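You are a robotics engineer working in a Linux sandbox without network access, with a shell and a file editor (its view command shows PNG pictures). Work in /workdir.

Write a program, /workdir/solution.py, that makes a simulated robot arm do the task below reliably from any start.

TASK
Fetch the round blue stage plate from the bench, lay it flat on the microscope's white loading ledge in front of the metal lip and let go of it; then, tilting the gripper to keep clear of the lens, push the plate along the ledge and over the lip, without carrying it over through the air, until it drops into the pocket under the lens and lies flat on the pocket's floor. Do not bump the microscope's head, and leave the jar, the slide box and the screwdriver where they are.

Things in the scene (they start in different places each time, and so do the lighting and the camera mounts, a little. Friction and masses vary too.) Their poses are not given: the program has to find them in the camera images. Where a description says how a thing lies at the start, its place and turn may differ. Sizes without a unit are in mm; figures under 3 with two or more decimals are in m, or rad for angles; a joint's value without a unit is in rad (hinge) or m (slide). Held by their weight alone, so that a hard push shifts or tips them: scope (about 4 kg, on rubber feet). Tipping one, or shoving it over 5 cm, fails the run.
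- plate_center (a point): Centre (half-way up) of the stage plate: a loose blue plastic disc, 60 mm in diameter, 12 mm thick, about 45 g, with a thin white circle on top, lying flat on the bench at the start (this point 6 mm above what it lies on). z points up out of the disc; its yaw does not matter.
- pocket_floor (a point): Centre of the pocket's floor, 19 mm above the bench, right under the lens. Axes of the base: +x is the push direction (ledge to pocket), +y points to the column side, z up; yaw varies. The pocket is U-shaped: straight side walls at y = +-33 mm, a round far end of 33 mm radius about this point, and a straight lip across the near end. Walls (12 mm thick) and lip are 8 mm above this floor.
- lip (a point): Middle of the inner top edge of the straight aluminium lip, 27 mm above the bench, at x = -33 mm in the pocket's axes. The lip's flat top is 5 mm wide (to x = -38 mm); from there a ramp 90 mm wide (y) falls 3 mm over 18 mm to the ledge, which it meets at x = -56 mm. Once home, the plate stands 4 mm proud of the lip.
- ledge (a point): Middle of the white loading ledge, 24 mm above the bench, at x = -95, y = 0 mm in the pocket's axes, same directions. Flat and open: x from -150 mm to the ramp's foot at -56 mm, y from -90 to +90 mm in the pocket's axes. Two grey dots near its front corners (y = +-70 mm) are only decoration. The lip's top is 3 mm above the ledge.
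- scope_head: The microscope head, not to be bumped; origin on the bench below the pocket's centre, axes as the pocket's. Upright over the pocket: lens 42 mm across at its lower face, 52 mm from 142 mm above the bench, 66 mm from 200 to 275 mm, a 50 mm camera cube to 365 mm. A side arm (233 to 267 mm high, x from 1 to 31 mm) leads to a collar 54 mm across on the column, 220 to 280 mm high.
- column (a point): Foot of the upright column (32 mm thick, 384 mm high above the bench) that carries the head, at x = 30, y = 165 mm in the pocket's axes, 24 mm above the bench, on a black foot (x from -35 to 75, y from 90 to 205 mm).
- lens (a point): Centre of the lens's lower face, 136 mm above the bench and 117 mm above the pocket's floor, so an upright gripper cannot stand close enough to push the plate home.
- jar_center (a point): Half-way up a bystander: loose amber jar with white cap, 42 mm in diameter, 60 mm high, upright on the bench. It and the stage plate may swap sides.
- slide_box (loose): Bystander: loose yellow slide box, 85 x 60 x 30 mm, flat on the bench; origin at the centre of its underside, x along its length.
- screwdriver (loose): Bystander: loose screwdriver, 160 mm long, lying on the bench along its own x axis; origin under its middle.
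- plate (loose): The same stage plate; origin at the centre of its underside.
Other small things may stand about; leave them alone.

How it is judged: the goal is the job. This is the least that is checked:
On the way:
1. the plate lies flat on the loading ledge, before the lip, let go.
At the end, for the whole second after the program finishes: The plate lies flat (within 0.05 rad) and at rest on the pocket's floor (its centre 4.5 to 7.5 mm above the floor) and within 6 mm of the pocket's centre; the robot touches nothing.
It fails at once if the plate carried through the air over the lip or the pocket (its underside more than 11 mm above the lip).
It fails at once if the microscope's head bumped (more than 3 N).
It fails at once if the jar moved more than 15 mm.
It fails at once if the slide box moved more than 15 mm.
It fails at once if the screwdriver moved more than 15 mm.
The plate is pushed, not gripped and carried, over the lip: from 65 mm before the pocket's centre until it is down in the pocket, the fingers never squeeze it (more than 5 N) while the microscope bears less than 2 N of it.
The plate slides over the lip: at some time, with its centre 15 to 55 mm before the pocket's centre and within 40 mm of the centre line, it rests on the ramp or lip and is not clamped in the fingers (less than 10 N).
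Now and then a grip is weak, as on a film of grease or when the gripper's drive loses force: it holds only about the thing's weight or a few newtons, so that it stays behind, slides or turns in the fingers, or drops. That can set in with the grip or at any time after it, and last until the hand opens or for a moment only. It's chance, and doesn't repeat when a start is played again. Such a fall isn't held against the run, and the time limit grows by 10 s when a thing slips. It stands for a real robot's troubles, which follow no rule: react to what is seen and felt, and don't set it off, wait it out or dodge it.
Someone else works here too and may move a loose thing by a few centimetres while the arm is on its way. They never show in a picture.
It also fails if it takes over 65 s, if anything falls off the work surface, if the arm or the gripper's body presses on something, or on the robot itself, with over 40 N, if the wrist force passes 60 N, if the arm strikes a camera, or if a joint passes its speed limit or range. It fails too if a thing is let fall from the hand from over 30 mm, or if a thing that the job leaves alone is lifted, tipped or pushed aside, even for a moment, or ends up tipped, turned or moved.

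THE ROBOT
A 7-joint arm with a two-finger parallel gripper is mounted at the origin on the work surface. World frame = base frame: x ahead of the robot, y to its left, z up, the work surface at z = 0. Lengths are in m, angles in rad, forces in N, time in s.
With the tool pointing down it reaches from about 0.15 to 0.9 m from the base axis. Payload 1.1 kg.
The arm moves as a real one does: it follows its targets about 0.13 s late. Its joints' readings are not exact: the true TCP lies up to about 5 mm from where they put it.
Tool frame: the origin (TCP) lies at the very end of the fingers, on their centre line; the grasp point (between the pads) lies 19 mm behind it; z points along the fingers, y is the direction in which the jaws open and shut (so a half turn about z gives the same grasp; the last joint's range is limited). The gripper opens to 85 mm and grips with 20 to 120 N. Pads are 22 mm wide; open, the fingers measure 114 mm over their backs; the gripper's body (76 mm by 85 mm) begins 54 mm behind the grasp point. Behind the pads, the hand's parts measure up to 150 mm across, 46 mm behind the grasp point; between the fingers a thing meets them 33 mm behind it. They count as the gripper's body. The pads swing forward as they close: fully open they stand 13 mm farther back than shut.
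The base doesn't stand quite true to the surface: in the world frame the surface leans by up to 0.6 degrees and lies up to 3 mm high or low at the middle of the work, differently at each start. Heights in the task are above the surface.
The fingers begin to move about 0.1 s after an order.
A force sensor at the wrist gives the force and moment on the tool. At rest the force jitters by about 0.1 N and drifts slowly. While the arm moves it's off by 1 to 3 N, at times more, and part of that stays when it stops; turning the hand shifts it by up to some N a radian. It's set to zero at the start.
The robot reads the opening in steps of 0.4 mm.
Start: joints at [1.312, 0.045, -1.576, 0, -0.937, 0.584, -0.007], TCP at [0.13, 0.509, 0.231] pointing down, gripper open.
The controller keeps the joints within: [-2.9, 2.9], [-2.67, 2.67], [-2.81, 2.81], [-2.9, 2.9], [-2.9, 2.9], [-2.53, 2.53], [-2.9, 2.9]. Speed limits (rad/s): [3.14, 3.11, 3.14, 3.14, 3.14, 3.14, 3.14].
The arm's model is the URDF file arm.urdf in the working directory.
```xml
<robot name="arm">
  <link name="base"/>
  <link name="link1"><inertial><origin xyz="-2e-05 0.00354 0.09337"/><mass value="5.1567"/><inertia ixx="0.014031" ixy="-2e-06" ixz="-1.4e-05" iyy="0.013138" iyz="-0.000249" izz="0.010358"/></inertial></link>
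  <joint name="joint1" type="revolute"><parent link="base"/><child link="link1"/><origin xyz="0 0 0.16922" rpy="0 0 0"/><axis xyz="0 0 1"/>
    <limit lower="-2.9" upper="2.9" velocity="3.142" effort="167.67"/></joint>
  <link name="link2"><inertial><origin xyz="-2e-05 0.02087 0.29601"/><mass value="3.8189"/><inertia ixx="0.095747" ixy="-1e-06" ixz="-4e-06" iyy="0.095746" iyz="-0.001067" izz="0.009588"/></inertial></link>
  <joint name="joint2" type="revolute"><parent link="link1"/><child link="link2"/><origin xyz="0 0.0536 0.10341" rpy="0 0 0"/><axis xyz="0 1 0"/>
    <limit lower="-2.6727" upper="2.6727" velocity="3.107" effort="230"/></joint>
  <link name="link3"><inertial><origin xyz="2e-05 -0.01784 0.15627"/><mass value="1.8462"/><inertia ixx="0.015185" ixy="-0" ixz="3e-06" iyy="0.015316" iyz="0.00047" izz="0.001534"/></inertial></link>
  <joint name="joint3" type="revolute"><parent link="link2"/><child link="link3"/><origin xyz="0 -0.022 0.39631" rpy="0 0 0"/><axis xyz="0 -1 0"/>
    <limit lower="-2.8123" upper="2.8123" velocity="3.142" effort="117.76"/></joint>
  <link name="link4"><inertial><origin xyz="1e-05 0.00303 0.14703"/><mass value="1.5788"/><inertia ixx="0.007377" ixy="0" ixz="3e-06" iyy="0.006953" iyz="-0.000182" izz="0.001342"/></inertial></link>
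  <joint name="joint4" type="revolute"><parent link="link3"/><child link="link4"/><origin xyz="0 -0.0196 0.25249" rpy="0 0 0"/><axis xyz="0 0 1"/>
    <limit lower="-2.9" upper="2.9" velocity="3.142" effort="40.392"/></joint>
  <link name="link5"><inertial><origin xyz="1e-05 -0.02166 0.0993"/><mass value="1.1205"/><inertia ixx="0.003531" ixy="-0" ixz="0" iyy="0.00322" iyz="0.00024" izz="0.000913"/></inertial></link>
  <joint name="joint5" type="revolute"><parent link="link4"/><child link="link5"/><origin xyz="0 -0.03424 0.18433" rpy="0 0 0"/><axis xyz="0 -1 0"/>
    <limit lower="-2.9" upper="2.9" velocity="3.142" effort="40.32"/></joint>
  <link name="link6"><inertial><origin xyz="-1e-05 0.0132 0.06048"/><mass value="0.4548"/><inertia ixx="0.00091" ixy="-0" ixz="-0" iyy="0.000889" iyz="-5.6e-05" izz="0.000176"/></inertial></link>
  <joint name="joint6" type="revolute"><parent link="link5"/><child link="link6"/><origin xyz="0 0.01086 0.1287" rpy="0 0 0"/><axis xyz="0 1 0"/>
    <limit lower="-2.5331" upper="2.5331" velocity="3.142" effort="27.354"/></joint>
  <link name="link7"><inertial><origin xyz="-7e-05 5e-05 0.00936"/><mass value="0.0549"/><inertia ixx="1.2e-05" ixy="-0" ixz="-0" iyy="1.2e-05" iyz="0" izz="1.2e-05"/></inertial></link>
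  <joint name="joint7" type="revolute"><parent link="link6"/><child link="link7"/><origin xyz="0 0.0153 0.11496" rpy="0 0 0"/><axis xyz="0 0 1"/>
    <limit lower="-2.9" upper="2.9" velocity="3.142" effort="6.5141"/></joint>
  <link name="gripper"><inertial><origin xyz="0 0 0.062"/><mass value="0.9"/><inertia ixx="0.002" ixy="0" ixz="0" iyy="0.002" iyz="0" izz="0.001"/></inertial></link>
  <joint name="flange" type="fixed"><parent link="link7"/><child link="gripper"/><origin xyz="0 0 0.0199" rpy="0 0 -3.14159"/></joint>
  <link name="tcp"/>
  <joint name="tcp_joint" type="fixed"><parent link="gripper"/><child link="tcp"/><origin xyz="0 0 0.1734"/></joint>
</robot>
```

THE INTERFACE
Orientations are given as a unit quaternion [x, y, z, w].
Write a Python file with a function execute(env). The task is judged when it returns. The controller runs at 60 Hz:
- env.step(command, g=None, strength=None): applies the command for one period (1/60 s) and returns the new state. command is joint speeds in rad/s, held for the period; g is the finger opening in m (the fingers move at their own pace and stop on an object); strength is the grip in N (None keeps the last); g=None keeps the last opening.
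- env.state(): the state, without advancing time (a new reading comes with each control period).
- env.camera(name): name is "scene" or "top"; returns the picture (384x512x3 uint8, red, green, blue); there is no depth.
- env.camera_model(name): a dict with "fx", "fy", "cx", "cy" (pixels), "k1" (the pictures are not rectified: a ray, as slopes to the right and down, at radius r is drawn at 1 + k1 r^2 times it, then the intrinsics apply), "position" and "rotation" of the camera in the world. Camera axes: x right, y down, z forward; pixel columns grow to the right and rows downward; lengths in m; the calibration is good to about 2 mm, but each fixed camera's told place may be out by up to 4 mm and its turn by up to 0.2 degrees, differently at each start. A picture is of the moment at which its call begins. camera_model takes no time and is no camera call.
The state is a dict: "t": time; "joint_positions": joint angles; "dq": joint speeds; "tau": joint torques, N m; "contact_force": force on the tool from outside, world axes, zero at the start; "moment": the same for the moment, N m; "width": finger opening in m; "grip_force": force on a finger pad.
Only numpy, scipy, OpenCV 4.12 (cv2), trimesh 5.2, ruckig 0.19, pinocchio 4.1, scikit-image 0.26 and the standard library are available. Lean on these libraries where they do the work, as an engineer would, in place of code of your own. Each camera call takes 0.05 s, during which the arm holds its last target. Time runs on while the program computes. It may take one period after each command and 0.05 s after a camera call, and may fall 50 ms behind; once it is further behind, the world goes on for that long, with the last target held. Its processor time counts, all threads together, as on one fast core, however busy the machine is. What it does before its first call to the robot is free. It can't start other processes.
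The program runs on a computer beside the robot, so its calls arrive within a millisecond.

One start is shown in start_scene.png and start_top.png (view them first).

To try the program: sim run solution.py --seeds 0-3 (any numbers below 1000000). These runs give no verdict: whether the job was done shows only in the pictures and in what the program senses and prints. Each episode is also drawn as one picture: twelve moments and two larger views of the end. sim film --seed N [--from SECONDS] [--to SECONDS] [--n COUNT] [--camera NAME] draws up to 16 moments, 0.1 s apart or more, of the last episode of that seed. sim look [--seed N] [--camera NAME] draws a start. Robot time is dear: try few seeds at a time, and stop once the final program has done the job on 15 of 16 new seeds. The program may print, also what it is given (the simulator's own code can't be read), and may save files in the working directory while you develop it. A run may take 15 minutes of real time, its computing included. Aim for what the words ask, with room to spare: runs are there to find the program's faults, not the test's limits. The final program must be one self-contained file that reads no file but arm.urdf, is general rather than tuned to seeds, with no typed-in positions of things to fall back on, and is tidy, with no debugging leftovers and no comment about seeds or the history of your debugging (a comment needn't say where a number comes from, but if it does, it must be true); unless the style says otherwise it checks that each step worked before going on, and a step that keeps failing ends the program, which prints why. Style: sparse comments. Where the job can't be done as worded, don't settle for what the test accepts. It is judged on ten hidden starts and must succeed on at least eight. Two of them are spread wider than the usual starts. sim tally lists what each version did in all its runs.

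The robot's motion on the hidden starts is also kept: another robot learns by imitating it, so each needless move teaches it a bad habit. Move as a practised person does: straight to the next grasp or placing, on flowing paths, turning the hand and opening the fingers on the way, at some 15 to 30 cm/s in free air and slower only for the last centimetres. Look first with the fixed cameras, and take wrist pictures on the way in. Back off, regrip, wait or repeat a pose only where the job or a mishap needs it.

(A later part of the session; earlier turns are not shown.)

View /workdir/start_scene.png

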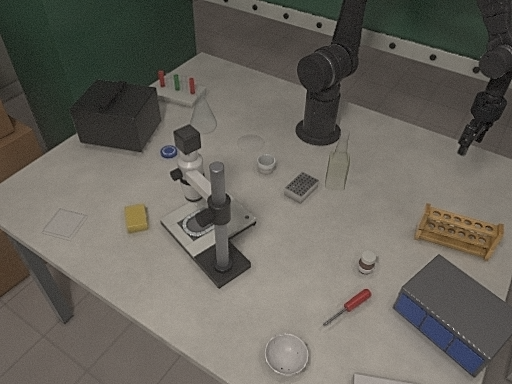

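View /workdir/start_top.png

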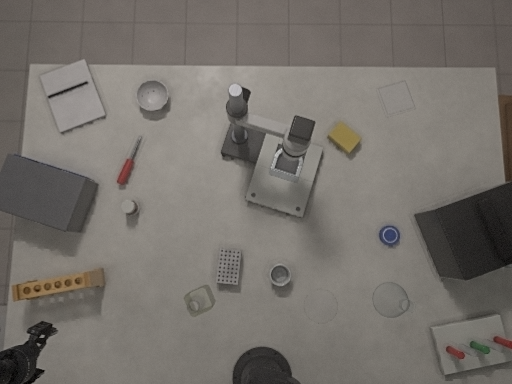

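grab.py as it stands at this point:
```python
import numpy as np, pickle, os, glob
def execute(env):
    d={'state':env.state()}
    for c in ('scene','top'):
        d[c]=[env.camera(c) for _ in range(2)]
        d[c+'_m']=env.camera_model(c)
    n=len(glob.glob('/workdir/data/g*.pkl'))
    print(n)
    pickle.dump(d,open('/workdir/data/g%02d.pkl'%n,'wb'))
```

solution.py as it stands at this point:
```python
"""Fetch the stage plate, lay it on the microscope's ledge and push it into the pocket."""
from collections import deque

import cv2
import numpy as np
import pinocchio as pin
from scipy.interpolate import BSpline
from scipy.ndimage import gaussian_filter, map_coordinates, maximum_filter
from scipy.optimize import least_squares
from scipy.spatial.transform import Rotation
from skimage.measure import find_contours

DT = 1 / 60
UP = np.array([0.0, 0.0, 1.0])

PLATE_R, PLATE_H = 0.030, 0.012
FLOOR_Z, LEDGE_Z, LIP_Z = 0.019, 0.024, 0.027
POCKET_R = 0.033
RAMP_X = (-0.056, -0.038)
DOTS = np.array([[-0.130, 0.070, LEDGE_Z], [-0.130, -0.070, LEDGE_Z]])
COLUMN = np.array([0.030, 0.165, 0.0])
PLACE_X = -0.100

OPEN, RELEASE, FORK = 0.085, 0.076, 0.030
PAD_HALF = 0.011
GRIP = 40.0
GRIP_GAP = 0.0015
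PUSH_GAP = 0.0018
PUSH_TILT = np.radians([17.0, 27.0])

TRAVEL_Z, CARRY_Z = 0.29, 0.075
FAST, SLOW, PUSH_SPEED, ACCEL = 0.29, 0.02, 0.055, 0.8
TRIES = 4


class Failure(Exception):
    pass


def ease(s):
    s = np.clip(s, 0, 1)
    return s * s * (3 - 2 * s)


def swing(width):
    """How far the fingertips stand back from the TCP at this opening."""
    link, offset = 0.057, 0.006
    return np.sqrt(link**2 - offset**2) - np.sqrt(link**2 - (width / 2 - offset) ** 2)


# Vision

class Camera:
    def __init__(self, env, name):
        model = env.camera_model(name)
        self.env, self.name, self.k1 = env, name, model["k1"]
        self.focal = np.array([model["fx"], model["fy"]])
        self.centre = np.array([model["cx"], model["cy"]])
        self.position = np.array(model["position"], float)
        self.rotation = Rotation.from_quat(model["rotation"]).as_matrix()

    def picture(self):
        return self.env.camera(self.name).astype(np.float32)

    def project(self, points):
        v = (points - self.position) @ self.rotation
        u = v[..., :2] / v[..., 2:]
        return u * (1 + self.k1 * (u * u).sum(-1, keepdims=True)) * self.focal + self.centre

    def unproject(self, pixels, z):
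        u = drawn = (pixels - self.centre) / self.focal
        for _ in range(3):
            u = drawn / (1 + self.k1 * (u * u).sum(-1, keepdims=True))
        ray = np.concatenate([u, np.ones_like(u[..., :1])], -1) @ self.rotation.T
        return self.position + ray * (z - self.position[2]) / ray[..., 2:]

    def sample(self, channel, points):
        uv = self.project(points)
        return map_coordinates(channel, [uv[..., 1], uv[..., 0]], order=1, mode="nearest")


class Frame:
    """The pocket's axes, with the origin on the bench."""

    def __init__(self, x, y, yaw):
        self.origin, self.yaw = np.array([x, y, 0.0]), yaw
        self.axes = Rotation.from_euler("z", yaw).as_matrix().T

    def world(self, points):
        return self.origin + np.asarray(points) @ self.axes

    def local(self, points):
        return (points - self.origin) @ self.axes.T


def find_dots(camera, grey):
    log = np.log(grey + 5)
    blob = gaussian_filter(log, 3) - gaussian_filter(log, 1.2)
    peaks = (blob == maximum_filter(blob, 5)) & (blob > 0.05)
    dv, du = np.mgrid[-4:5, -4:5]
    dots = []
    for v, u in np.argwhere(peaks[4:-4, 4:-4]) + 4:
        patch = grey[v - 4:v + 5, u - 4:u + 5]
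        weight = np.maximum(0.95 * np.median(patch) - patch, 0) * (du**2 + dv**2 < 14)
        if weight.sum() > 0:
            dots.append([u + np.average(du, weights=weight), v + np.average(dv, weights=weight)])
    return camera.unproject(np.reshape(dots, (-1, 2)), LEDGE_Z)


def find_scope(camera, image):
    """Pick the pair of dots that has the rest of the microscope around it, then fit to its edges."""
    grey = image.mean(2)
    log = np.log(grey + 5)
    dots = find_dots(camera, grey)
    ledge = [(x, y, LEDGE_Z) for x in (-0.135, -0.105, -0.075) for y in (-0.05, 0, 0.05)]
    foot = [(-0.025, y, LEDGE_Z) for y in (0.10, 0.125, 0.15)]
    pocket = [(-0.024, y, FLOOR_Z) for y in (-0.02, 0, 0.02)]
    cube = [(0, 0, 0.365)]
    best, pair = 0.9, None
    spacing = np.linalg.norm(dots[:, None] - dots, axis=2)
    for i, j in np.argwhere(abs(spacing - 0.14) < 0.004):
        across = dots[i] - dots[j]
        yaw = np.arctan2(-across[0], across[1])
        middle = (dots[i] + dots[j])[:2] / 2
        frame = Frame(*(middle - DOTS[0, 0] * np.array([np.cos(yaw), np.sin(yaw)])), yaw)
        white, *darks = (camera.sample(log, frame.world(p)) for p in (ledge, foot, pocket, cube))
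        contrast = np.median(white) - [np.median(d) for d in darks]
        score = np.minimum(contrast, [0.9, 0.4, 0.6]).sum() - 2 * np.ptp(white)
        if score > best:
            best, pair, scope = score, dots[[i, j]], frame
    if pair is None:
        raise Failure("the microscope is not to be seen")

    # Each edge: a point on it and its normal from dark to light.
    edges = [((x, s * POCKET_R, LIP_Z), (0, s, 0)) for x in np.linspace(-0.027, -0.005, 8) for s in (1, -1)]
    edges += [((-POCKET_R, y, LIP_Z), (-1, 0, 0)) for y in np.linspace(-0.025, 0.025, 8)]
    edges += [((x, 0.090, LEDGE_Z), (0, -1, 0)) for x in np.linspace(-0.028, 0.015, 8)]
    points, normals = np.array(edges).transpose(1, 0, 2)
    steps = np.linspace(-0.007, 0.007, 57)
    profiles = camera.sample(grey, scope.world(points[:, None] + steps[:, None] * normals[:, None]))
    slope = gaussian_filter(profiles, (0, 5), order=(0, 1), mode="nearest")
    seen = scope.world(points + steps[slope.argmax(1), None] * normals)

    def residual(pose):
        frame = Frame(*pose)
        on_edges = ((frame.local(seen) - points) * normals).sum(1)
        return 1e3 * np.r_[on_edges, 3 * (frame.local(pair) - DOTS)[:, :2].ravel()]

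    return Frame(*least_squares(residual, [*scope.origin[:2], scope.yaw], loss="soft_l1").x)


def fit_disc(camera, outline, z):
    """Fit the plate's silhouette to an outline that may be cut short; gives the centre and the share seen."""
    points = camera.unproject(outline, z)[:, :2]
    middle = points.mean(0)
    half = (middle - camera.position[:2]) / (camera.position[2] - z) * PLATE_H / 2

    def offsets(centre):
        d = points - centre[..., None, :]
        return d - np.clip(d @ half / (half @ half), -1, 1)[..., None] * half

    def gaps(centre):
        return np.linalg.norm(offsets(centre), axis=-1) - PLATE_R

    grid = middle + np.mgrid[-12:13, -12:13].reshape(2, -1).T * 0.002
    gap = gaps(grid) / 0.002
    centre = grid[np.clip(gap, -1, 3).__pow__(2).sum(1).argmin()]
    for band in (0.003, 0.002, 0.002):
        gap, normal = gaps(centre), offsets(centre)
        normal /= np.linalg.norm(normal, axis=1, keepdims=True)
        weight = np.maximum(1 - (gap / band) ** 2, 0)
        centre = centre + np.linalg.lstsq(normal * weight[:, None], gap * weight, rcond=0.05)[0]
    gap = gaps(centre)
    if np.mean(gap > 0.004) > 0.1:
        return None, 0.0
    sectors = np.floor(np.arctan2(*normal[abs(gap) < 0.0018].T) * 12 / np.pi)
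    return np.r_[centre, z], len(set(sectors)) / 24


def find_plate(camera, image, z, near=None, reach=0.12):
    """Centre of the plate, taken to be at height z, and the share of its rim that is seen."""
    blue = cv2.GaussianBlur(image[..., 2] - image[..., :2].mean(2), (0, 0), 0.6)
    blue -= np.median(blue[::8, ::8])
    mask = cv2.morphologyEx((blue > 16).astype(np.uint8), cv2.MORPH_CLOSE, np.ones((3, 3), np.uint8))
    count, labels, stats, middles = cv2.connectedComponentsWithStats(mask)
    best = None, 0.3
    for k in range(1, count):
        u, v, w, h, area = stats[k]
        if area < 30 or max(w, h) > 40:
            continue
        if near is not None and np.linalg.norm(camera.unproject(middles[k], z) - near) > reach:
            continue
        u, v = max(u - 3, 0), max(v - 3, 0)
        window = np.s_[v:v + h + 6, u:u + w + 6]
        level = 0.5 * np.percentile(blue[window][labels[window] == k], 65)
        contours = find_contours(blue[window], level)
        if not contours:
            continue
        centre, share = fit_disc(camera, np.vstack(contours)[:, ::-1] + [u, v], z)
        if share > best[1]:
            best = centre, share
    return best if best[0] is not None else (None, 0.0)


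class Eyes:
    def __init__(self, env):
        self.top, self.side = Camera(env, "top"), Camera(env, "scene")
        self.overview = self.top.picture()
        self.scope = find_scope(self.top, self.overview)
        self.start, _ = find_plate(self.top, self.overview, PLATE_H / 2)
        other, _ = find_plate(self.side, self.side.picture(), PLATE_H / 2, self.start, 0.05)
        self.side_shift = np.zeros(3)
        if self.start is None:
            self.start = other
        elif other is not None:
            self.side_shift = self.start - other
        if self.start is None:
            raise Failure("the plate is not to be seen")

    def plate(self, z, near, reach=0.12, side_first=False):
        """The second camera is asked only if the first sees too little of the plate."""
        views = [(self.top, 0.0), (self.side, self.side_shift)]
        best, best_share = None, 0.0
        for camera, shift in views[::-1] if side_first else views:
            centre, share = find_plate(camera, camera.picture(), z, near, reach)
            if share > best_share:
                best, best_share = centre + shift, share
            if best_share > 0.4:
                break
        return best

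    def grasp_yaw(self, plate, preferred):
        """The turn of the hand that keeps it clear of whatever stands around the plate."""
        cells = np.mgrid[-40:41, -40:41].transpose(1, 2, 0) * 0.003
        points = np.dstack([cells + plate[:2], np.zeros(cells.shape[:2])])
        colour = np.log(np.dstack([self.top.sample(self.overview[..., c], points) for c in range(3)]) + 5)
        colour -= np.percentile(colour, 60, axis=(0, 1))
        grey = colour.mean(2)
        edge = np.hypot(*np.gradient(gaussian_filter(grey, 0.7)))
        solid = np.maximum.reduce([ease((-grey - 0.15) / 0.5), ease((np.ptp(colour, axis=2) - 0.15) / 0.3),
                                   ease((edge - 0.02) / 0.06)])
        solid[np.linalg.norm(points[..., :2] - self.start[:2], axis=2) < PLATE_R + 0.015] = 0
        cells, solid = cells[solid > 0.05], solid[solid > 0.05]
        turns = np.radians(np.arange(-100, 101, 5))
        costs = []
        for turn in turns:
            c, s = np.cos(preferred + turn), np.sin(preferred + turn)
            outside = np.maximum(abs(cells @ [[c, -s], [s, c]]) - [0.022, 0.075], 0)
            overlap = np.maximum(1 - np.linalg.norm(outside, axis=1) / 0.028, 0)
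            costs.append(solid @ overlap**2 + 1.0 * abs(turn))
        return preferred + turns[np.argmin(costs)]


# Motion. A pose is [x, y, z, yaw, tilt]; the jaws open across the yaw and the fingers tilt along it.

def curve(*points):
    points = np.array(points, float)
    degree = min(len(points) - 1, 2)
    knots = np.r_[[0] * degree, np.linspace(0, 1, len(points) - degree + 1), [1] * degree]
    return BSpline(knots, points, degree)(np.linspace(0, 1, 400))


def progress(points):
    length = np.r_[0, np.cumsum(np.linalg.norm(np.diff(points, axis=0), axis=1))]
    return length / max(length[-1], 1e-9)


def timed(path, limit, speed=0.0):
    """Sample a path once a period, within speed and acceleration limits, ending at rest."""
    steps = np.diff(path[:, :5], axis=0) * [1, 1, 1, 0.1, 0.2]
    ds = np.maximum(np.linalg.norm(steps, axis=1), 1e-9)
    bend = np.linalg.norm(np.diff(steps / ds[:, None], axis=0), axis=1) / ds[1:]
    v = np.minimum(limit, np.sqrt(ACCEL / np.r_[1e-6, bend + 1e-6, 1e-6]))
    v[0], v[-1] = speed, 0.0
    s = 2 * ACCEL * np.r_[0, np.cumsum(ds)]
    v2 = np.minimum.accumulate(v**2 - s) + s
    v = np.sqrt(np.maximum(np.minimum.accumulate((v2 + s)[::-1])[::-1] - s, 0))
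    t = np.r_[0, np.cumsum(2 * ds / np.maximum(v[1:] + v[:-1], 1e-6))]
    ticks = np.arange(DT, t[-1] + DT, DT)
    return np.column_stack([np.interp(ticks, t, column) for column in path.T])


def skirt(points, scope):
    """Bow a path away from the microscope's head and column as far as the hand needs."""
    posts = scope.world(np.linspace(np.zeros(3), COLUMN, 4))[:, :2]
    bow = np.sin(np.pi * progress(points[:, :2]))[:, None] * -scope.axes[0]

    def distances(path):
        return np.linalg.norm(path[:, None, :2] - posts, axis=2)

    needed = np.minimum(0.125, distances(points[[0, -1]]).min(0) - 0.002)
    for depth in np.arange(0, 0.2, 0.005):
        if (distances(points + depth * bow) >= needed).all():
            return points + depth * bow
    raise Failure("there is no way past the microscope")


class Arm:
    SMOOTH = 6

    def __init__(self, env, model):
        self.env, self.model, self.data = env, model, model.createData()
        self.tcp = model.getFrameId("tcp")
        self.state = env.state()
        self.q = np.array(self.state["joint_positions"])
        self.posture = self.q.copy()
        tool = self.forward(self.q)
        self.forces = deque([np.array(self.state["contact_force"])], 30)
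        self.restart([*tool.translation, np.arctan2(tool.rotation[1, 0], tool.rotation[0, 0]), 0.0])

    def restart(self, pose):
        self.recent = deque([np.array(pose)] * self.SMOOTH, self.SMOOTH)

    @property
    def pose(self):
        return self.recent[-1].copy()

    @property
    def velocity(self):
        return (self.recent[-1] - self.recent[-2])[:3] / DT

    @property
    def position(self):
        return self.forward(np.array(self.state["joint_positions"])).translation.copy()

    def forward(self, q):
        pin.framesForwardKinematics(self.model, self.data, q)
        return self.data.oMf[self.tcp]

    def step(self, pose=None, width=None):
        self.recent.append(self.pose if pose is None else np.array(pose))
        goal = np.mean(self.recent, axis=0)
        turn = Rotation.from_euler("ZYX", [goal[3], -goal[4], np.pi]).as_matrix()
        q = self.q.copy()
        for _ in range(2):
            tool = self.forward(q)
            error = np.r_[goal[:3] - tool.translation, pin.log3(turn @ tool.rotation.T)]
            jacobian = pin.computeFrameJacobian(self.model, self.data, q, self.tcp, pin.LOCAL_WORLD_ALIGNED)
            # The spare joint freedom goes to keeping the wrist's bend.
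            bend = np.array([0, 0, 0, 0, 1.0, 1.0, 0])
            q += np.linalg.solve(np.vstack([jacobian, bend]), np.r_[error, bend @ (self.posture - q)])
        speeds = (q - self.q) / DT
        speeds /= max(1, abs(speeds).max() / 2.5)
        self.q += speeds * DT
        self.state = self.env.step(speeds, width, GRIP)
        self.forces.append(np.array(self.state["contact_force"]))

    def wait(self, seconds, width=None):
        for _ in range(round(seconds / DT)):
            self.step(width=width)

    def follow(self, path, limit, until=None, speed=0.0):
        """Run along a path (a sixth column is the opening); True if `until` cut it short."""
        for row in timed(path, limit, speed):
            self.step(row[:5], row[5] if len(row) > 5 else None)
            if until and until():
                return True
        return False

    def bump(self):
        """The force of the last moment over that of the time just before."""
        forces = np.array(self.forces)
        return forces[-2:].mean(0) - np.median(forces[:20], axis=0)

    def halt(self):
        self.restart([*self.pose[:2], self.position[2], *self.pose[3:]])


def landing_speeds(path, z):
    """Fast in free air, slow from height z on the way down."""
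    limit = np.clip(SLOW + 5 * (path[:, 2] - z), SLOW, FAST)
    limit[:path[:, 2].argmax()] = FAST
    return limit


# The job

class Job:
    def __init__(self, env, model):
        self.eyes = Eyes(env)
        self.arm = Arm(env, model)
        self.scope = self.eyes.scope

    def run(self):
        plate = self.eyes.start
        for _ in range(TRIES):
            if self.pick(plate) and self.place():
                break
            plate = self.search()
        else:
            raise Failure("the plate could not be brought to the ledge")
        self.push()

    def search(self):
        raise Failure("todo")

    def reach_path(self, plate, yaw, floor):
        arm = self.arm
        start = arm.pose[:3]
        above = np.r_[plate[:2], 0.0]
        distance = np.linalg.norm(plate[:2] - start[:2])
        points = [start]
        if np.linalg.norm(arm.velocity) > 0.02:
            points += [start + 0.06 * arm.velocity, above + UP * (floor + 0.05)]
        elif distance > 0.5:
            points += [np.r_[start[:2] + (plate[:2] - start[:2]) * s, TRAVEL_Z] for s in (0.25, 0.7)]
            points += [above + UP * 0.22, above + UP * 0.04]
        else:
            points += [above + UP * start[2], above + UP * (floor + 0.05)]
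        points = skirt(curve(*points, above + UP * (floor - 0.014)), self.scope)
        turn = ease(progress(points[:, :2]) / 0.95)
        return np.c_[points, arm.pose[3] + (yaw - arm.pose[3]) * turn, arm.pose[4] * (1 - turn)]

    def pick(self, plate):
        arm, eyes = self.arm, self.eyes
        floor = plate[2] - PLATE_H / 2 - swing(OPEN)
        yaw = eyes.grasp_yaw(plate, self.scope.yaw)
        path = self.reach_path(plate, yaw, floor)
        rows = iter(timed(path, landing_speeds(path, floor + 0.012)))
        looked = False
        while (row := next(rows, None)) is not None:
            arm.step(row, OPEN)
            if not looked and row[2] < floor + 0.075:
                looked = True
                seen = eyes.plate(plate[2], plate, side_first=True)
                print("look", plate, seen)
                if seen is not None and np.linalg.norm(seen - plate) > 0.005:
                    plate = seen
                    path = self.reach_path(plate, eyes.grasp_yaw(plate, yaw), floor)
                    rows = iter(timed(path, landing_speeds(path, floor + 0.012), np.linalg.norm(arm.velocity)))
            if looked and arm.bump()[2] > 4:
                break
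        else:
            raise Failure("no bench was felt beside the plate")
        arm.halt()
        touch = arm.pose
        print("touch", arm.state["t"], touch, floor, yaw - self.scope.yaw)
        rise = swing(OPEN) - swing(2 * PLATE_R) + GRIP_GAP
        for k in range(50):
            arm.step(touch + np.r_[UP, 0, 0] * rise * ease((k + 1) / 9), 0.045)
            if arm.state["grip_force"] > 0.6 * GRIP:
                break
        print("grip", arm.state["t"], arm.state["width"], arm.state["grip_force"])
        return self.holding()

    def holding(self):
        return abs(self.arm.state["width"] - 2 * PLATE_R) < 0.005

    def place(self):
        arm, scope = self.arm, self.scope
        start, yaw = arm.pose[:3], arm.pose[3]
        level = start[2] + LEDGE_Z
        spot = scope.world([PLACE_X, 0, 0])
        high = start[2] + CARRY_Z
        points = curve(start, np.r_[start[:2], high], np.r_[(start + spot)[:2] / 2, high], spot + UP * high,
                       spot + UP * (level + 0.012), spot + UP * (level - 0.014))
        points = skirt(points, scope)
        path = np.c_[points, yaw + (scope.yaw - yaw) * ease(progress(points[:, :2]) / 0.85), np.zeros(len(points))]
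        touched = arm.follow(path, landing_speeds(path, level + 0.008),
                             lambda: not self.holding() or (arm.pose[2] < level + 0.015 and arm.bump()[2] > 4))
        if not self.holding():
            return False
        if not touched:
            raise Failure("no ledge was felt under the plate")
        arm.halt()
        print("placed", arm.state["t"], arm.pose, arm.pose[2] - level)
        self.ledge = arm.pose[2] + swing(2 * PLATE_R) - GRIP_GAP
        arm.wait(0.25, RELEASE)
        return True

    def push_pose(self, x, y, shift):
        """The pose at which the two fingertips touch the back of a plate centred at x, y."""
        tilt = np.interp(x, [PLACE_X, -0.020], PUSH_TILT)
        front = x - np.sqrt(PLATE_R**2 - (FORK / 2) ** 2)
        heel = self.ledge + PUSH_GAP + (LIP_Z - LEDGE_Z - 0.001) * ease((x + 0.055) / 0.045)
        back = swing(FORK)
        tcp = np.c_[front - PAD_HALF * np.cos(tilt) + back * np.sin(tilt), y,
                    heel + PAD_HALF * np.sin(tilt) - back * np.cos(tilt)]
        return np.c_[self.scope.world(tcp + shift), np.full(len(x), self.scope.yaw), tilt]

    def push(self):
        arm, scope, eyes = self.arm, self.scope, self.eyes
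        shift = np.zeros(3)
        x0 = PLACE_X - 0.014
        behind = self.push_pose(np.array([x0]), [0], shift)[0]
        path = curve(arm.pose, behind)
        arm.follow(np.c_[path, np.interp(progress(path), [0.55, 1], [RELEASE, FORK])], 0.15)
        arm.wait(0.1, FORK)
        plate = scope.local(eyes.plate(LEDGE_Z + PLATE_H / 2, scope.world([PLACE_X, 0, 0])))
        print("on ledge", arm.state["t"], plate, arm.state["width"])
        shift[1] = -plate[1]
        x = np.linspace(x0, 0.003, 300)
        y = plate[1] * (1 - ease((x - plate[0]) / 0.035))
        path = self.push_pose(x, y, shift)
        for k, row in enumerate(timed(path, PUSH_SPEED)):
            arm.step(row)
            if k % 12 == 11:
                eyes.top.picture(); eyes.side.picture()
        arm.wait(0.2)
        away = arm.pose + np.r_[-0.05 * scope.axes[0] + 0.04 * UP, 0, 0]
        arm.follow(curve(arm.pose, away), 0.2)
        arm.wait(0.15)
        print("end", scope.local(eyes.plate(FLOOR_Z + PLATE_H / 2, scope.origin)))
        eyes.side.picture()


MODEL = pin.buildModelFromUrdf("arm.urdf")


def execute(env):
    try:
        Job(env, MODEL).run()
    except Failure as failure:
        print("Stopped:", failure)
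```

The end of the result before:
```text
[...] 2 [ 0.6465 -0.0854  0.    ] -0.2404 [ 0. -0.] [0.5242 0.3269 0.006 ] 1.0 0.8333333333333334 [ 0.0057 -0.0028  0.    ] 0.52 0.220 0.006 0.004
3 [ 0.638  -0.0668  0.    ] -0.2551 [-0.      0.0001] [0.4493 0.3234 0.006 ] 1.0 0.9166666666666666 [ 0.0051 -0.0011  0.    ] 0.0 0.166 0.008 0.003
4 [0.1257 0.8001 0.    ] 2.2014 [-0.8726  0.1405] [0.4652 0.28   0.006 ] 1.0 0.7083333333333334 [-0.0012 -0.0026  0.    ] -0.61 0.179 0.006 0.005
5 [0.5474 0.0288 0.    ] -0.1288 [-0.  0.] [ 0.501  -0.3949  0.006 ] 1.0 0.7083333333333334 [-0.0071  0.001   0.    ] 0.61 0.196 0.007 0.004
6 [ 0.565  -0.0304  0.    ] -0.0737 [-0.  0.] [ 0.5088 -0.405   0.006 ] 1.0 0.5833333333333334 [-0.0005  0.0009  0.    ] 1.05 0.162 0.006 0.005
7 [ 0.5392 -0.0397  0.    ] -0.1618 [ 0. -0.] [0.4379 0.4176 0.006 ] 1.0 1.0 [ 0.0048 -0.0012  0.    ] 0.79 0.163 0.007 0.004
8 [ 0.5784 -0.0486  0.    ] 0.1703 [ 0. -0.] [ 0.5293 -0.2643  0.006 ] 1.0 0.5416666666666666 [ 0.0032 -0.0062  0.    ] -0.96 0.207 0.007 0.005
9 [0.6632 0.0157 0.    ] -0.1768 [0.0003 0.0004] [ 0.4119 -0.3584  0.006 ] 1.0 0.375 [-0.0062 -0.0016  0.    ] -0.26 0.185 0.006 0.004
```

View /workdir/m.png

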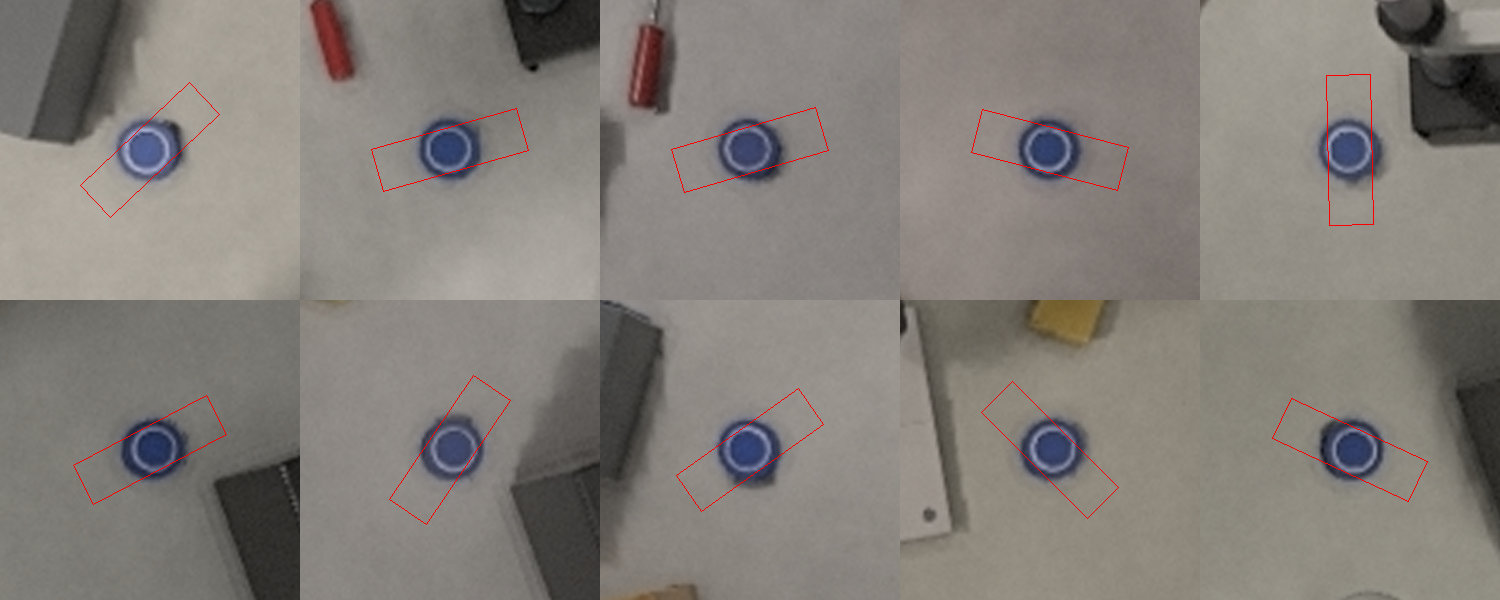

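```bash
cd /workdir; cat > t3.py <<'E'
import pickle,numpy as np,cv2
src=open('solution.py').read().replace("        if score > best:","        if score>.6: print('   ',frame.origin,round(yaw,2),contrast,np.ptp(white),score)\n        if score > best:")
exec(src)
np.set_printoptions(precision=3,suppress=True)
class E:
    def __init__(s,d): s.d=d
    def camera_model(s,n): return s.d[n+'_m']
    def camera(s,n): return s.d[n][0]
o=[]
for n in range(10):
    d=pickle.load(open('data/g%02d.pkl'%n,'rb')); print(n); e=Eyes(E(d))
    row=[]
    for c in (e.top,e.side):
        im=c.picture(); u,v=c.project(e.start).astype(int); w=im[v-18:v+18,u-18:u+18]
        b=w[...,2]-w[...,:2].mean(2)
        row+=[w[...,::-1],np.dstack([b*3+60]*3)]
    o.append(np.vstack(row))
cv2.imwrite('m.png',cv2.resize(np.hstack(o).clip(0,255).astype('uint8'),None,fx=5,fy=5,interpolation=0))
E
python t3.py
```

View /workdir/m.png

```text
0
    [ 0.623 -0.121  0.   ] -0.63 [1.253 0.447 1.077] 0.3509984 1.1980031967163085
    [ 0.623 -0.109  0.   ] -0.54 [1.303 0.037 1.095] 0.41586828 0.7056522369384766
    [ 0.636 -0.108  0.   ] -0.29 [1.265 0.65  1.097] 0.040109634 1.8197807312011718
    [ 0.217 -0.785  0.   ] -1.83 [1.072 0.014 0.052] 0.1331253 0.6996382713317871
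    [ 0.196 -0.669  0.   ] -1.81 [ 0.969 -0.023  0.11 ] 0.1896677 0.6079834938049317
    [0.291 0.6   0.   ] -0.88 [0.055 0.022 0.718] 0.031727314 0.6134162902832031
    [0.278 0.598 0.   ] -0.98 [0.036 0.017 0.688] 0.01722765 0.6184545516967773
1
    [0.861 0.242 0.   ] -1.63 [0.509 0.029 0.573] 0.2383666 0.633638858795166
    [0.844 0.235 0.   ] -1.76 [0.493 0.014 0.563] 0.16223383 0.744992733001709
    [0.802 0.373 0.   ] -2.28 [0.354 0.077 0.349] 0.061482906 0.6566081047058105
    [0.965 0.429 0.   ] -0.23 [0.289 0.463 0.451] 0.083203316 0.9732374191284179
    [0.969 0.621 0.   ] 0.19 [0.045 0.301 0.461] 0.093221664 0.6201810836791992
    [0.851 0.668 0.   ] -0.04 [0.377 0.098 0.445] 0.055559635 0.8089566230773926
    [0.585 0.543 0.   ] 2.87 [0.737 0.437 0.024] 0.068127155 1.0243324279785155
    [0.653 0.017 0.   ] -0.1 [1.247 0.496 0.892] 0.32487154 1.2502569198608398
    [0.655 0.038 0.   ] 0.27 [1.163 0.578 0.874] 0.04021454 1.8195709228515624
    [ 0.332 -0.385  0.   ] -3.14 [ 0.798 -0.039  0.798] 0.20373344 0.9517551422119142
    [0.281 0.618 0.   ] -2.58 [-0.028  0.279  0.852] 0.075516224 0.7005196571350097
    [0.281 0.618 0.   ] -2.58 [-0.028  0.279  0.852] 0.075516224 0.7005196571350097
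    [ 0.219 -0.772  0.   ] -1.77 [ 1.074  0.468 -0.046] 0.15980625 0.9343998908996582
    [0.346 0.793 0.   ] 1.82 [-0.042  0.834  0.954] 0.08826828 0.780998706817627
    [0.383 0.769 0.   ] 1.37 [0.878 0.271 0.779] 0.36082506 1.027196502685547
    [0.383 0.769 0.   ] 1.37 [0.878 0.271 0.779] 0.36082506 1.027196502685547
    [0.206 0.779 0.   ] 1.66 [0.588 0.898 1.763] 0.35329628 0.8810462951660156
2
    [0.837 0.358 0.   ] -1.96 [0.441 0.452 0.426] 0.07663202 1.113468074798584
    [0.89  0.396 0.   ] -1.21 [0.426 0.007 0.461] 0.14514542 0.6037230491638184
    [1.003 0.649 0.   ] -0.23 [0.483 0.44  0.516] 0.27652788 0.8461545944213866
    [0.991 0.47  0.   ] 0.18 [0.065 0.417 0.491] 0.07370758 0.8094734191894531
    [0.896 0.525 0.   ] -0.68 [0.405 0.59  0.472] 0.24939823 0.7784947395324706
    [0.745 0.624 0.   ] -0.3 [0.52  0.036 0.569] 0.1786108 0.7673788070678711
    [ 0.604 -0.11   0.   ] -1.38 [0.329 0.245 0.493] 0.16831589 0.7306761741638184
    [0.758 0.731 0.   ] 0.92 [ 0.544 -0.011  0.592] 0.13491774 0.8546762466430664
    [ 0.631 -0.121  0.   ] -0.84 [0.357 0.579 0.175] 0.06200981 0.808329963684082
    [ 0.647 -0.086  0.   ] -0.25 [1.265 0.672 1.179] 0.03993559 1.82012882232666
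    [ 0.628 -0.103  0.   ] -0.42 [1.235 0.279 1.295] 0.37557602 1.0277976989746094
    [0.306 0.597 0.   ] -2.24 [0.768 0.001 0.497] 0.06302786 1.1400866508483887
    [ 0.221 -0.774  0.   ] -1.81 [1.035 1.353 1.294] 0.39710093 1.1057981491088866
    [ 0.215 -0.758  0.   ] -1.82 [1.188 1.112 1.364] 0.42064953 1.058700942993164
    [ 0.159 -0.557  0.   ] -2.39 [0.194 0.073 1.756] 0.12716389 0.6128321647644043
    [ 0.151 -0.625  0.   ] 2.77 [ 1.285 -0.115  1.478] 0.338984 0.7073616981506348
    [ 0.068 -0.698  0.   ] -2.9 [1.69  0.233 1.316] 0.4328885 0.8675422668457031
    [ 0.056 -0.709  0.   ] -2.19 [1.37  0.087 1.315] 0.28495932 1.0169572830200195
    [ 0.044 -0.591  0.   ] -2.94 [0.352 0.172 1.383] 0.19498062 0.7339302062988282
    [ 0.165 -0.778  0.   ] -1.21 [0.256 1.318 1.381] 0.2250843 0.8055410385131836
    [ 0.31  -0.661  0.   ] 0.04 [0.067 0.357 1.345] 0.20425653 0.6154547691345216
    [ 0.296 -0.686  0.   ] -0.15 [0.431 0.342 1.574] 0.23547411 0.9028011322021485
    [ 0.033 -0.624  0.   ] -2.47 [0.236 0.137 1.367] 0.15396261 0.6658540725708008
    [-0.021 -0.7    0.   ] -2.41 [ 1.398 -0.03   1.288] 0.19311476 1.083737850189209
    [-0.041 -0.712  0.   ] -2.61 [1.366 0.024 1.324] 0.33078384 0.8620867729187012
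    [-0.07  -0.646  0.   ] -2.75 [ 1.647 -0.022  1.34 ] 0.36414528 0.7500357627868652
3
    [0.88  0.237 0.   ] -1.49 [ 0.516 -0.013  0.514] 0.19244432 0.6327509880065918
    [0.83  0.168 0.   ] -1.9 [ 0.464 -0.008  0.476] 0.1529069 0.6272087097167969
    [0.995 0.638 0.   ] -0.24 [0.501 0.463 0.389] 0.24441624 0.8013895988464355
    [0.856 0.542 0.   ] -1.18 [ 0.429 -0.009  0.466] 0.10870123 0.6685457229614258
    [0.861 0.616 0.   ] -0.46 [0.491 0.024 0.412] 0.07850027 0.7702150344848633
    [ 0.766 -0.092  0.   ] 0.99 [0.582 0.958 0.051] 0.20653057 0.6206082344055175
    [ 0.624 -0.093  0.   ] -0.73 [1.181 0.6   0.033] 0.10132694 1.1303742408752442
    [ 0.638 -0.067  0.   ] -0.25 [1.229 0.702 1.008] 0.08399153 1.7320169448852538
    [ 0.183 -0.66   0.   ] -1.85 [ 0.851 -0.002  0.193] 0.21758556 0.6071782112121582
    [0.303 0.659 0.   ] 0.69 [0.458 0.062 0.466] 0.14944935 0.68731689453125
    [0.226 0.751 0.   ] 1.13 [1.543 0.186 0.35 ] 0.18873882 1.0587939262390136
4
    [0.859 0.359 0.   ] -1.68 [0.279 0.439 0.314] 0.110060215 0.7734993934631348
    [0.847 0.354 0.   ] -1.78 [0.274 0.43  0.311] 0.077219486 0.8304327964782715
    [0.997 0.648 0.   ] -0.18 [0.45  0.377 0.687] 0.18290234 1.061082935333252
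    [0.959 0.559 0.   ] -0.12 [ 0.51  -0.014  0.793] 0.19049358 0.7152639389038087
    [0.599 0.692 0.   ] 3.0 [0.073 0.407 0.419] 0.13387632 0.624297046661377
    [0.691 0.775 0.   ] 1.5 [0.343 0.355 0.432] 0.08657932 0.95654296875
    [ 0.379 -0.64   0.   ] -2.0 [0.419 0.226 0.498] 0.22225404 0.6991698741912842
    [0.527 0.012 0.   ] 0.05 [1.266 0.314 0.853] 0.22971153 1.354085922241211
    [0.337 0.792 0.   ] 1.61 [0.258 0.279 0.306] 0.10066652 0.6415457725524902
    [0.252 0.874 0.   ] 1.41 [1.663 0.015 0.006] 0.14051437 0.6397079467773438
    [0.118 0.785 0.   ] 2.3 [1.618 0.715 1.771] 0.3068385 1.2863229751586913
    [0.125 0.799 0.   ] 2.21 [1.352 1.838 1.476] 0.26915884 1.3616823196411132
    [0.127 0.806 0.   ] 2.15 [1.012 1.574 2.065] 0.27555752 1.3488849639892577
5
    [0.817 0.595 0.   ] -2.15 [ 0.418 -0.004  0.537] 0.10902262 0.7332444190979004
    [0.961 0.558 0.   ] -0.12 [0.488 0.    0.547] 0.10452652 0.8264107704162598
    [0.899 0.508 0.   ] -0.66 [0.462 0.204 0.515] 0.22251272 0.7353115081787109
    [0.98 0.64 0.  ] 0.35 [0.495 0.464 0.52 ] 0.37491846 0.6653555870056151
    [0.977 0.62  0.   ] 0.23 [0.178 0.43  0.523] 0.082731724 0.9356483459472655
    [0.885 0.521 0.   ] -0.73 [0.463 0.243 0.476] 0.2635684 0.6550502777099609
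    [0.704 0.547 0.   ] 1.11 [ 0.446 -0.001  0.628] 0.08817196 0.868845558166504
    [0.328 0.595 0.   ] -2.04 [ 0.814 -0.051  0.588] 0.32326508 0.7043838500976562
    [0.316 0.595 0.   ] -2.13 [ 0.939 -0.046  0.6  ] 0.090361595 1.2732596397399902
    [0.314 0.595 0.   ] -2.15 [ 0.92  -0.051  0.588] 0.07653713 1.2834357261657714
    [0.548 0.028 0.   ] -0.13 [1.164 0.659 1.144] 0.030699253 1.8386014938354491
    [ 0.401 -0.698  0.   ] -1.19 [0.419 1.015 0.012] 0.11513114 0.6007482051849365
    [0.43  0.394 0.   ] -1.01 [ 0.58  -0.005  1.055] 0.08413458 1.00667724609375
    [0.408 0.597 0.   ] -0.92 [0.491 0.025 0.597] 0.074192524 0.9641098976135254
    [0.386 0.596 0.   ] -0.91 [ 0.489 -0.006  0.592] 0.09359646 0.8890271186828613
    [ 0.216 -0.772  0.   ] -1.78 [1.148 1.428 1.53 ] 0.23511934 1.4297613143920898
    [ 0.205 -0.763  0.   ] -1.86 [1.102 1.476 1.387] 0.20856762 1.482864761352539
    [0.426 0.636 0.   ] -0.33 [0.556 0.02  0.597] 0.11571455 0.941525936126709
    [ 0.183 -0.715  0.   ] -1.94 [1.066 0.039 0.472] 0.20583439 0.9989027023315429
    [ 0.237 -0.652  0.   ] -1.48 [1.122 0.008 1.345] 0.36257744 0.7833218574523926
    [ 0.225 -0.647  0.   ] -1.56 [ 1.161 -0.004  1.467] 0.124703884 1.2463569641113281
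    [ 0.219 -0.662  0.   ] -1.61 [ 1.118 -0.014  1.478] 0.16311073 1.159759521484375
    [ 0.208 -0.655  0.   ] -1.69 [ 1.181 -0.01   1.449] 0.29150057 0.9065022468566895
    [ 0.194 -0.659  0.   ] -1.79 [1.161 0.001 0.712] 0.21656561 1.0682611465454102
    [ 0.186 -0.673  0.   ] -1.86 [0.546 0.033 0.423] 0.17071009 0.6611089706420898
    [0.208 0.785 0.   ] 1.21 [1.247 0.706 1.274] 0.23969078 1.420618438720703
6
    [0.812 0.59  0.   ] -2.08 [0.426 0.045 0.394] 0.10961676 0.6453347206115723
    [0.861 0.36  0.   ] -1.64 [0.54  0.085 0.528] 0.20365047 0.7460212707519531
    [ 0.797 -0.619  0.   ] 2.6 [ 1.034 -0.     0.679] 0.39022446 0.7190961837768555
    [0.986 0.481 0.   ] 0.25 [0.07  0.559 0.858] 0.085541725 0.8991813659667969
    [0.943 0.514 0.   ] 0.62 [0.902 0.021 0.696] 0.17752409 1.1655077934265137
    [0.861 0.618 0.   ] -0.46 [0.396 0.106 0.412] 0.12712812 0.6604886054992676
    [ 0.565 -0.031  0.   ] -0.07 [0.844 0.613 0.712] 0.085336685 1.673367977142334
    [ 0.55  -0.051  0.   ] -0.24 [0.94  0.037 0.701] 0.22320032 1.0910325050354004
    [ 0.55  -0.019  0.   ] -0.18 [0.921 0.008 0.691] 0.21066904 1.0869708061218262
    [ 0.223 -0.799  0.   ] -1.77 [0.954 1.162 0.625] 0.23527336 1.4294532775878905
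    [ 0.225 -0.67   0.   ] -1.58 [0.919 0.017 0.781] 0.35721207 0.802452564239502
    [0.111 0.65  0.   ] 3.05 [0.065 1.077 1.013] 0.21020222 0.6441192626953125
    [0.183 0.799 0.   ] 1.65 [0.971 0.665 0.574] 0.24042559 1.3926575660705567
7
    [0.997 0.649 0.   ] -0.18 [0.39  0.307 0.478] 0.23921776 0.6956310272216797
    [ 0.539 -0.04   0.   ] -0.16 [1.171 0.54  0.875] 0.34227657 1.2154468536376952
    [0.391 0.579 0.   ] 1.37 [0.178 0.446 0.426] 0.11309528 0.7784036636352538
    [ 0.264 -0.807  0.   ] -1.43 [ 0.943 -0.012  0.004] 0.09363747 0.7049869537353516
    [ 0.273 -0.799  0.   ] -1.34 [ 1.099  0.007 -0.003] 0.08004522 0.7432712554931641
    [0.099 0.813 0.   ] 2.13 [1.195 0.371 1.362] 0.3695054 1.1324529647827148
8
    [0.989 0.425 0.   ] -0.24 [0.295 0.275 0.362] 0.034415722 0.8629932403564453
    [0.881 0.595 0.   ] -0.77 [ 0.396 -0.025  0.543] 0.13758326 0.6375317573547363
    [0.981 0.633 0.   ] 0.32 [0.42  0.388 0.479] 0.2073617 0.8719015121459961
    [0.892 0.521 0.   ] -0.69 [0.408 0.501 0.469] 0.3218894 0.6332391738891601
    [0.82  0.791 0.   ] 1.76 [0.402 0.428 0.464] 0.16786098 0.9304884910583495
    [0.901 0.704 0.   ] 0.91 [ 0.47  -0.004  0.512] 0.09004116 0.7976489067077637
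    [0.861 0.654 0.   ] -0.11 [0.44  0.108 0.465] 0.107420444 0.7981410026550293
    [0.866 0.643 0.   ] 0.79 [0.045 0.434 0.521] 0.18030787 0.6052111625671387
    [0.616 0.701 0.   ] 2.89 [0.557 0.565 0.431] 0.098973274 1.1896780967712401
    [0.603 0.683 0.   ] 3.03 [0.494 0.742 0.455] 0.11321831 1.1224164009094237
    [0.836 0.698 0.   ] 0.22 [0.443 0.008 0.546] 0.17457104 0.6472225189208984
    [ 0.568 -0.203  0.   ] -0.96 [1.154 0.034 0.339] 0.3241892 0.6247300148010253
    [ 0.48  -0.007  0.   ] -1.3 [ 1.163 -0.07   0.101] 0.10011101 0.7303499221801758
    [ 0.578 -0.077  0.   ] -0.31 [1.343 0.488 0.269] 0.110043526 1.3487570762634278
    [ 0.579 -0.049  0.   ] 0.16 [1.113 0.531 1.179] 0.018816948 1.8623661041259765
    [0.363 0.481 0.   ] -1.56 [ 0.831 -0.016  0.016] 0.08050251 0.6702976226806641
    [ 0.228 -0.794  0.   ] -1.77 [ 0.92   0.852 -0.026] 0.08140278 1.111380386352539
    [ 0.228 -0.781  0.   ] -1.74 [ 0.919  0.731 -0.009] 0.11769533 1.0558245658874512
    [0.437 0.626 0.   ] -0.38 [0.459 0.052 0.474] 0.12779284 0.7292060852050781
    [ 0.241 -0.655  0.   ] -1.5 [ 0.818 -0.013  0.071] 0.10549402 0.6649494171142578
    [ 0.194 -0.674  0.   ] -1.83 [0.962 0.002 0.071] 0.16158295 0.6502937316894531
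    [0.143 0.598 0.   ] -2.35 [-0.01   1.251  1.331] 0.11199093 0.7655658721923828
9
    [ 1.067 -0.202  0.   ] -1.04 [ 0.491 -0.015  0.746] 0.0934906 0.8892630100250245
    [0.864 0.358 0.   ] -1.63 [0.463 0.242 0.5  ] 0.20388222 0.7975401878356934
    [ 0.893 -0.063  0.   ] -1.42 [0.675 0.005 0.618] 0.043668747 1.1935206413269044
    [ 0.831 -0.12   0.   ] -1.95 [ 0.713 -0.013  0.662] 0.043024063 1.2139883995056153
    [ 0.828 -0.144  0.   ] -1.98 [ 0.666 -0.     0.708] 0.035811424 1.194310760498047
    [ 1.065 -0.345  0.   ] 1.05 [0.175 0.192 0.635] 0.16136408 0.6442895889282226
    [0.999 0.645 0.   ] -0.17 [0.655 0.574 0.705] 0.105368614 1.4442458152770996
    [0.817 0.403 0.   ] -1.59 [ 0.525 -0.047  0.551] 0.08233738 0.8646650314331055
    [0.992 0.66  0.   ] -0.05 [0.636 0.585 0.708] 0.39969492 0.8366451263427734
    [0.79  0.467 0.   ] -1.58 [0.048 0.155 0.693] 0.08520222 0.6319013595581054
    [0.957 0.411 0.   ] -0.28 [0.544 0.052 1.162] 0.27258682 0.6506563186645509
    [0.89  0.521 0.   ] -0.68 [0.595 0.205 0.578] 0.3710642 0.636695384979248
    [0.82  0.357 0.   ] -1.14 [0.173 0.227 0.575] 0.14330578 0.6893086433410645
    [0.906 0.774 0.   ] 1.34 [0.665 0.613 0.522] 0.27944708 1.0282205581665038
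    [0.832 0.172 0.   ] 1.94 [-0.005  0.221  0.628] 0.047833443 0.7203560829162597
    [0.855 0.194 0.   ] 1.72 [0.201 0.23  0.625] 0.108864784 0.813481903076172
    [0.891 0.176 0.   ] 1.45 [0.14  0.065 0.571] 0.06690264 0.6415019035339355
    [0.805 0.791 0.   ] 1.83 [0.613 0.671 0.764] 0.33637094 0.9401936531066895
    [0.908 0.7   0.   ] 0.86 [0.669 0.018 0.584] 0.13629532 0.998112678527832
    [0.862 0.647 0.   ] -0.16 [0.711 0.105 0.631] 0.1421094 1.1316998958587647
    [0.861 0.649 0.   ] 0.85 [-0.015  0.187  0.632] 0.04587841 0.6809202194213867
    [0.606 0.689 0.   ] 2.98 [0.07  0.538 0.709] 0.05546999 0.9593324661254883
    [0.589 0.661 0.   ] -3.09 [-0.009  0.497  0.718] 0.15930653 0.6719355583190918
    [0.849 0.675 0.   ] 0.05 [0.707 0.066 0.655] 0.18622923 1.0003238677978517
    [0.776 0.736 0.   ] 0.7 [0.728 0.012 0.867] 0.33316374 0.6735783576965333
    [ 0.497 -0.675  0.   ] 3.08 [1.004 1.192 1.575] 0.56912136 0.7617572784423827
    [0.663 0.015 0.   ] -0.18 [0.999 0.528 0.872] 0.057619095 1.7847618103027343
    [0.669 0.03  0.   ] 0.17 [1.156 0.534 0.866] 0.07588291 1.748234176635742
    [0.65  0.038 0.   ] 0.07 [1.152 0.033 0.903] 0.16277218 1.2077851295471191
    [ 0.207 -0.785  0.   ] -1.9 [1.184 1.466 1.764] 0.104819775 1.6903604507446288
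    [0.378 0.71  0.   ] 1.38 [ 0.523 -0.032  0.704] 0.2218895 0.6468511581420899
    [ 0.146 -0.555  0.   ] -2.54 [-0.012  0.419  1.518] 0.08367443 0.8209662437438965
    [ 0.145 -0.631  0.   ] 2.76 [ 1.535 -0.003  1.504] 0.12108469 1.2552719116210938
    [ 0.143 -0.62   0.   ] 2.68 [ 1.432 -0.004  1.509] 0.057023525 1.3814992904663086
    [ 0.324 -0.601  0.   ] 0.76 [-0.015  0.989  1.259] 0.0947423 0.7953314781188965
    [ 0.294 -0.689  0.   ] -0.13 [0.777 0.036 1.587] 0.07108164 1.2704273223876954
    [ 0.284 -0.702  0.   ] -0.23 [0.944 0.014 1.498] 0.41659927 0.680936336517334
    [0.139 0.82  0.   ] 1.71 [ 1.496 -0.012  2.481] 0.33148003 0.8254141807556152
    [0.126 0.824 0.   ] 1.8 [ 1.257 -0.044  1.246] 0.1929779 1.0702824592590332
    [0.128 0.811 0.   ] 1.81 [ 1.31  -0.012  1.21 ] 0.1970396 1.0940394401550293
    [0.114 0.814 0.   ] 1.89 [ 1.451 -0.015  1.549] 0.16307497 1.1590790748596191
    [-0.036 -0.658  0.   ] 3.04 [ 1.487 -0.012  1.487] 0.16132402 1.1651668548583984
```

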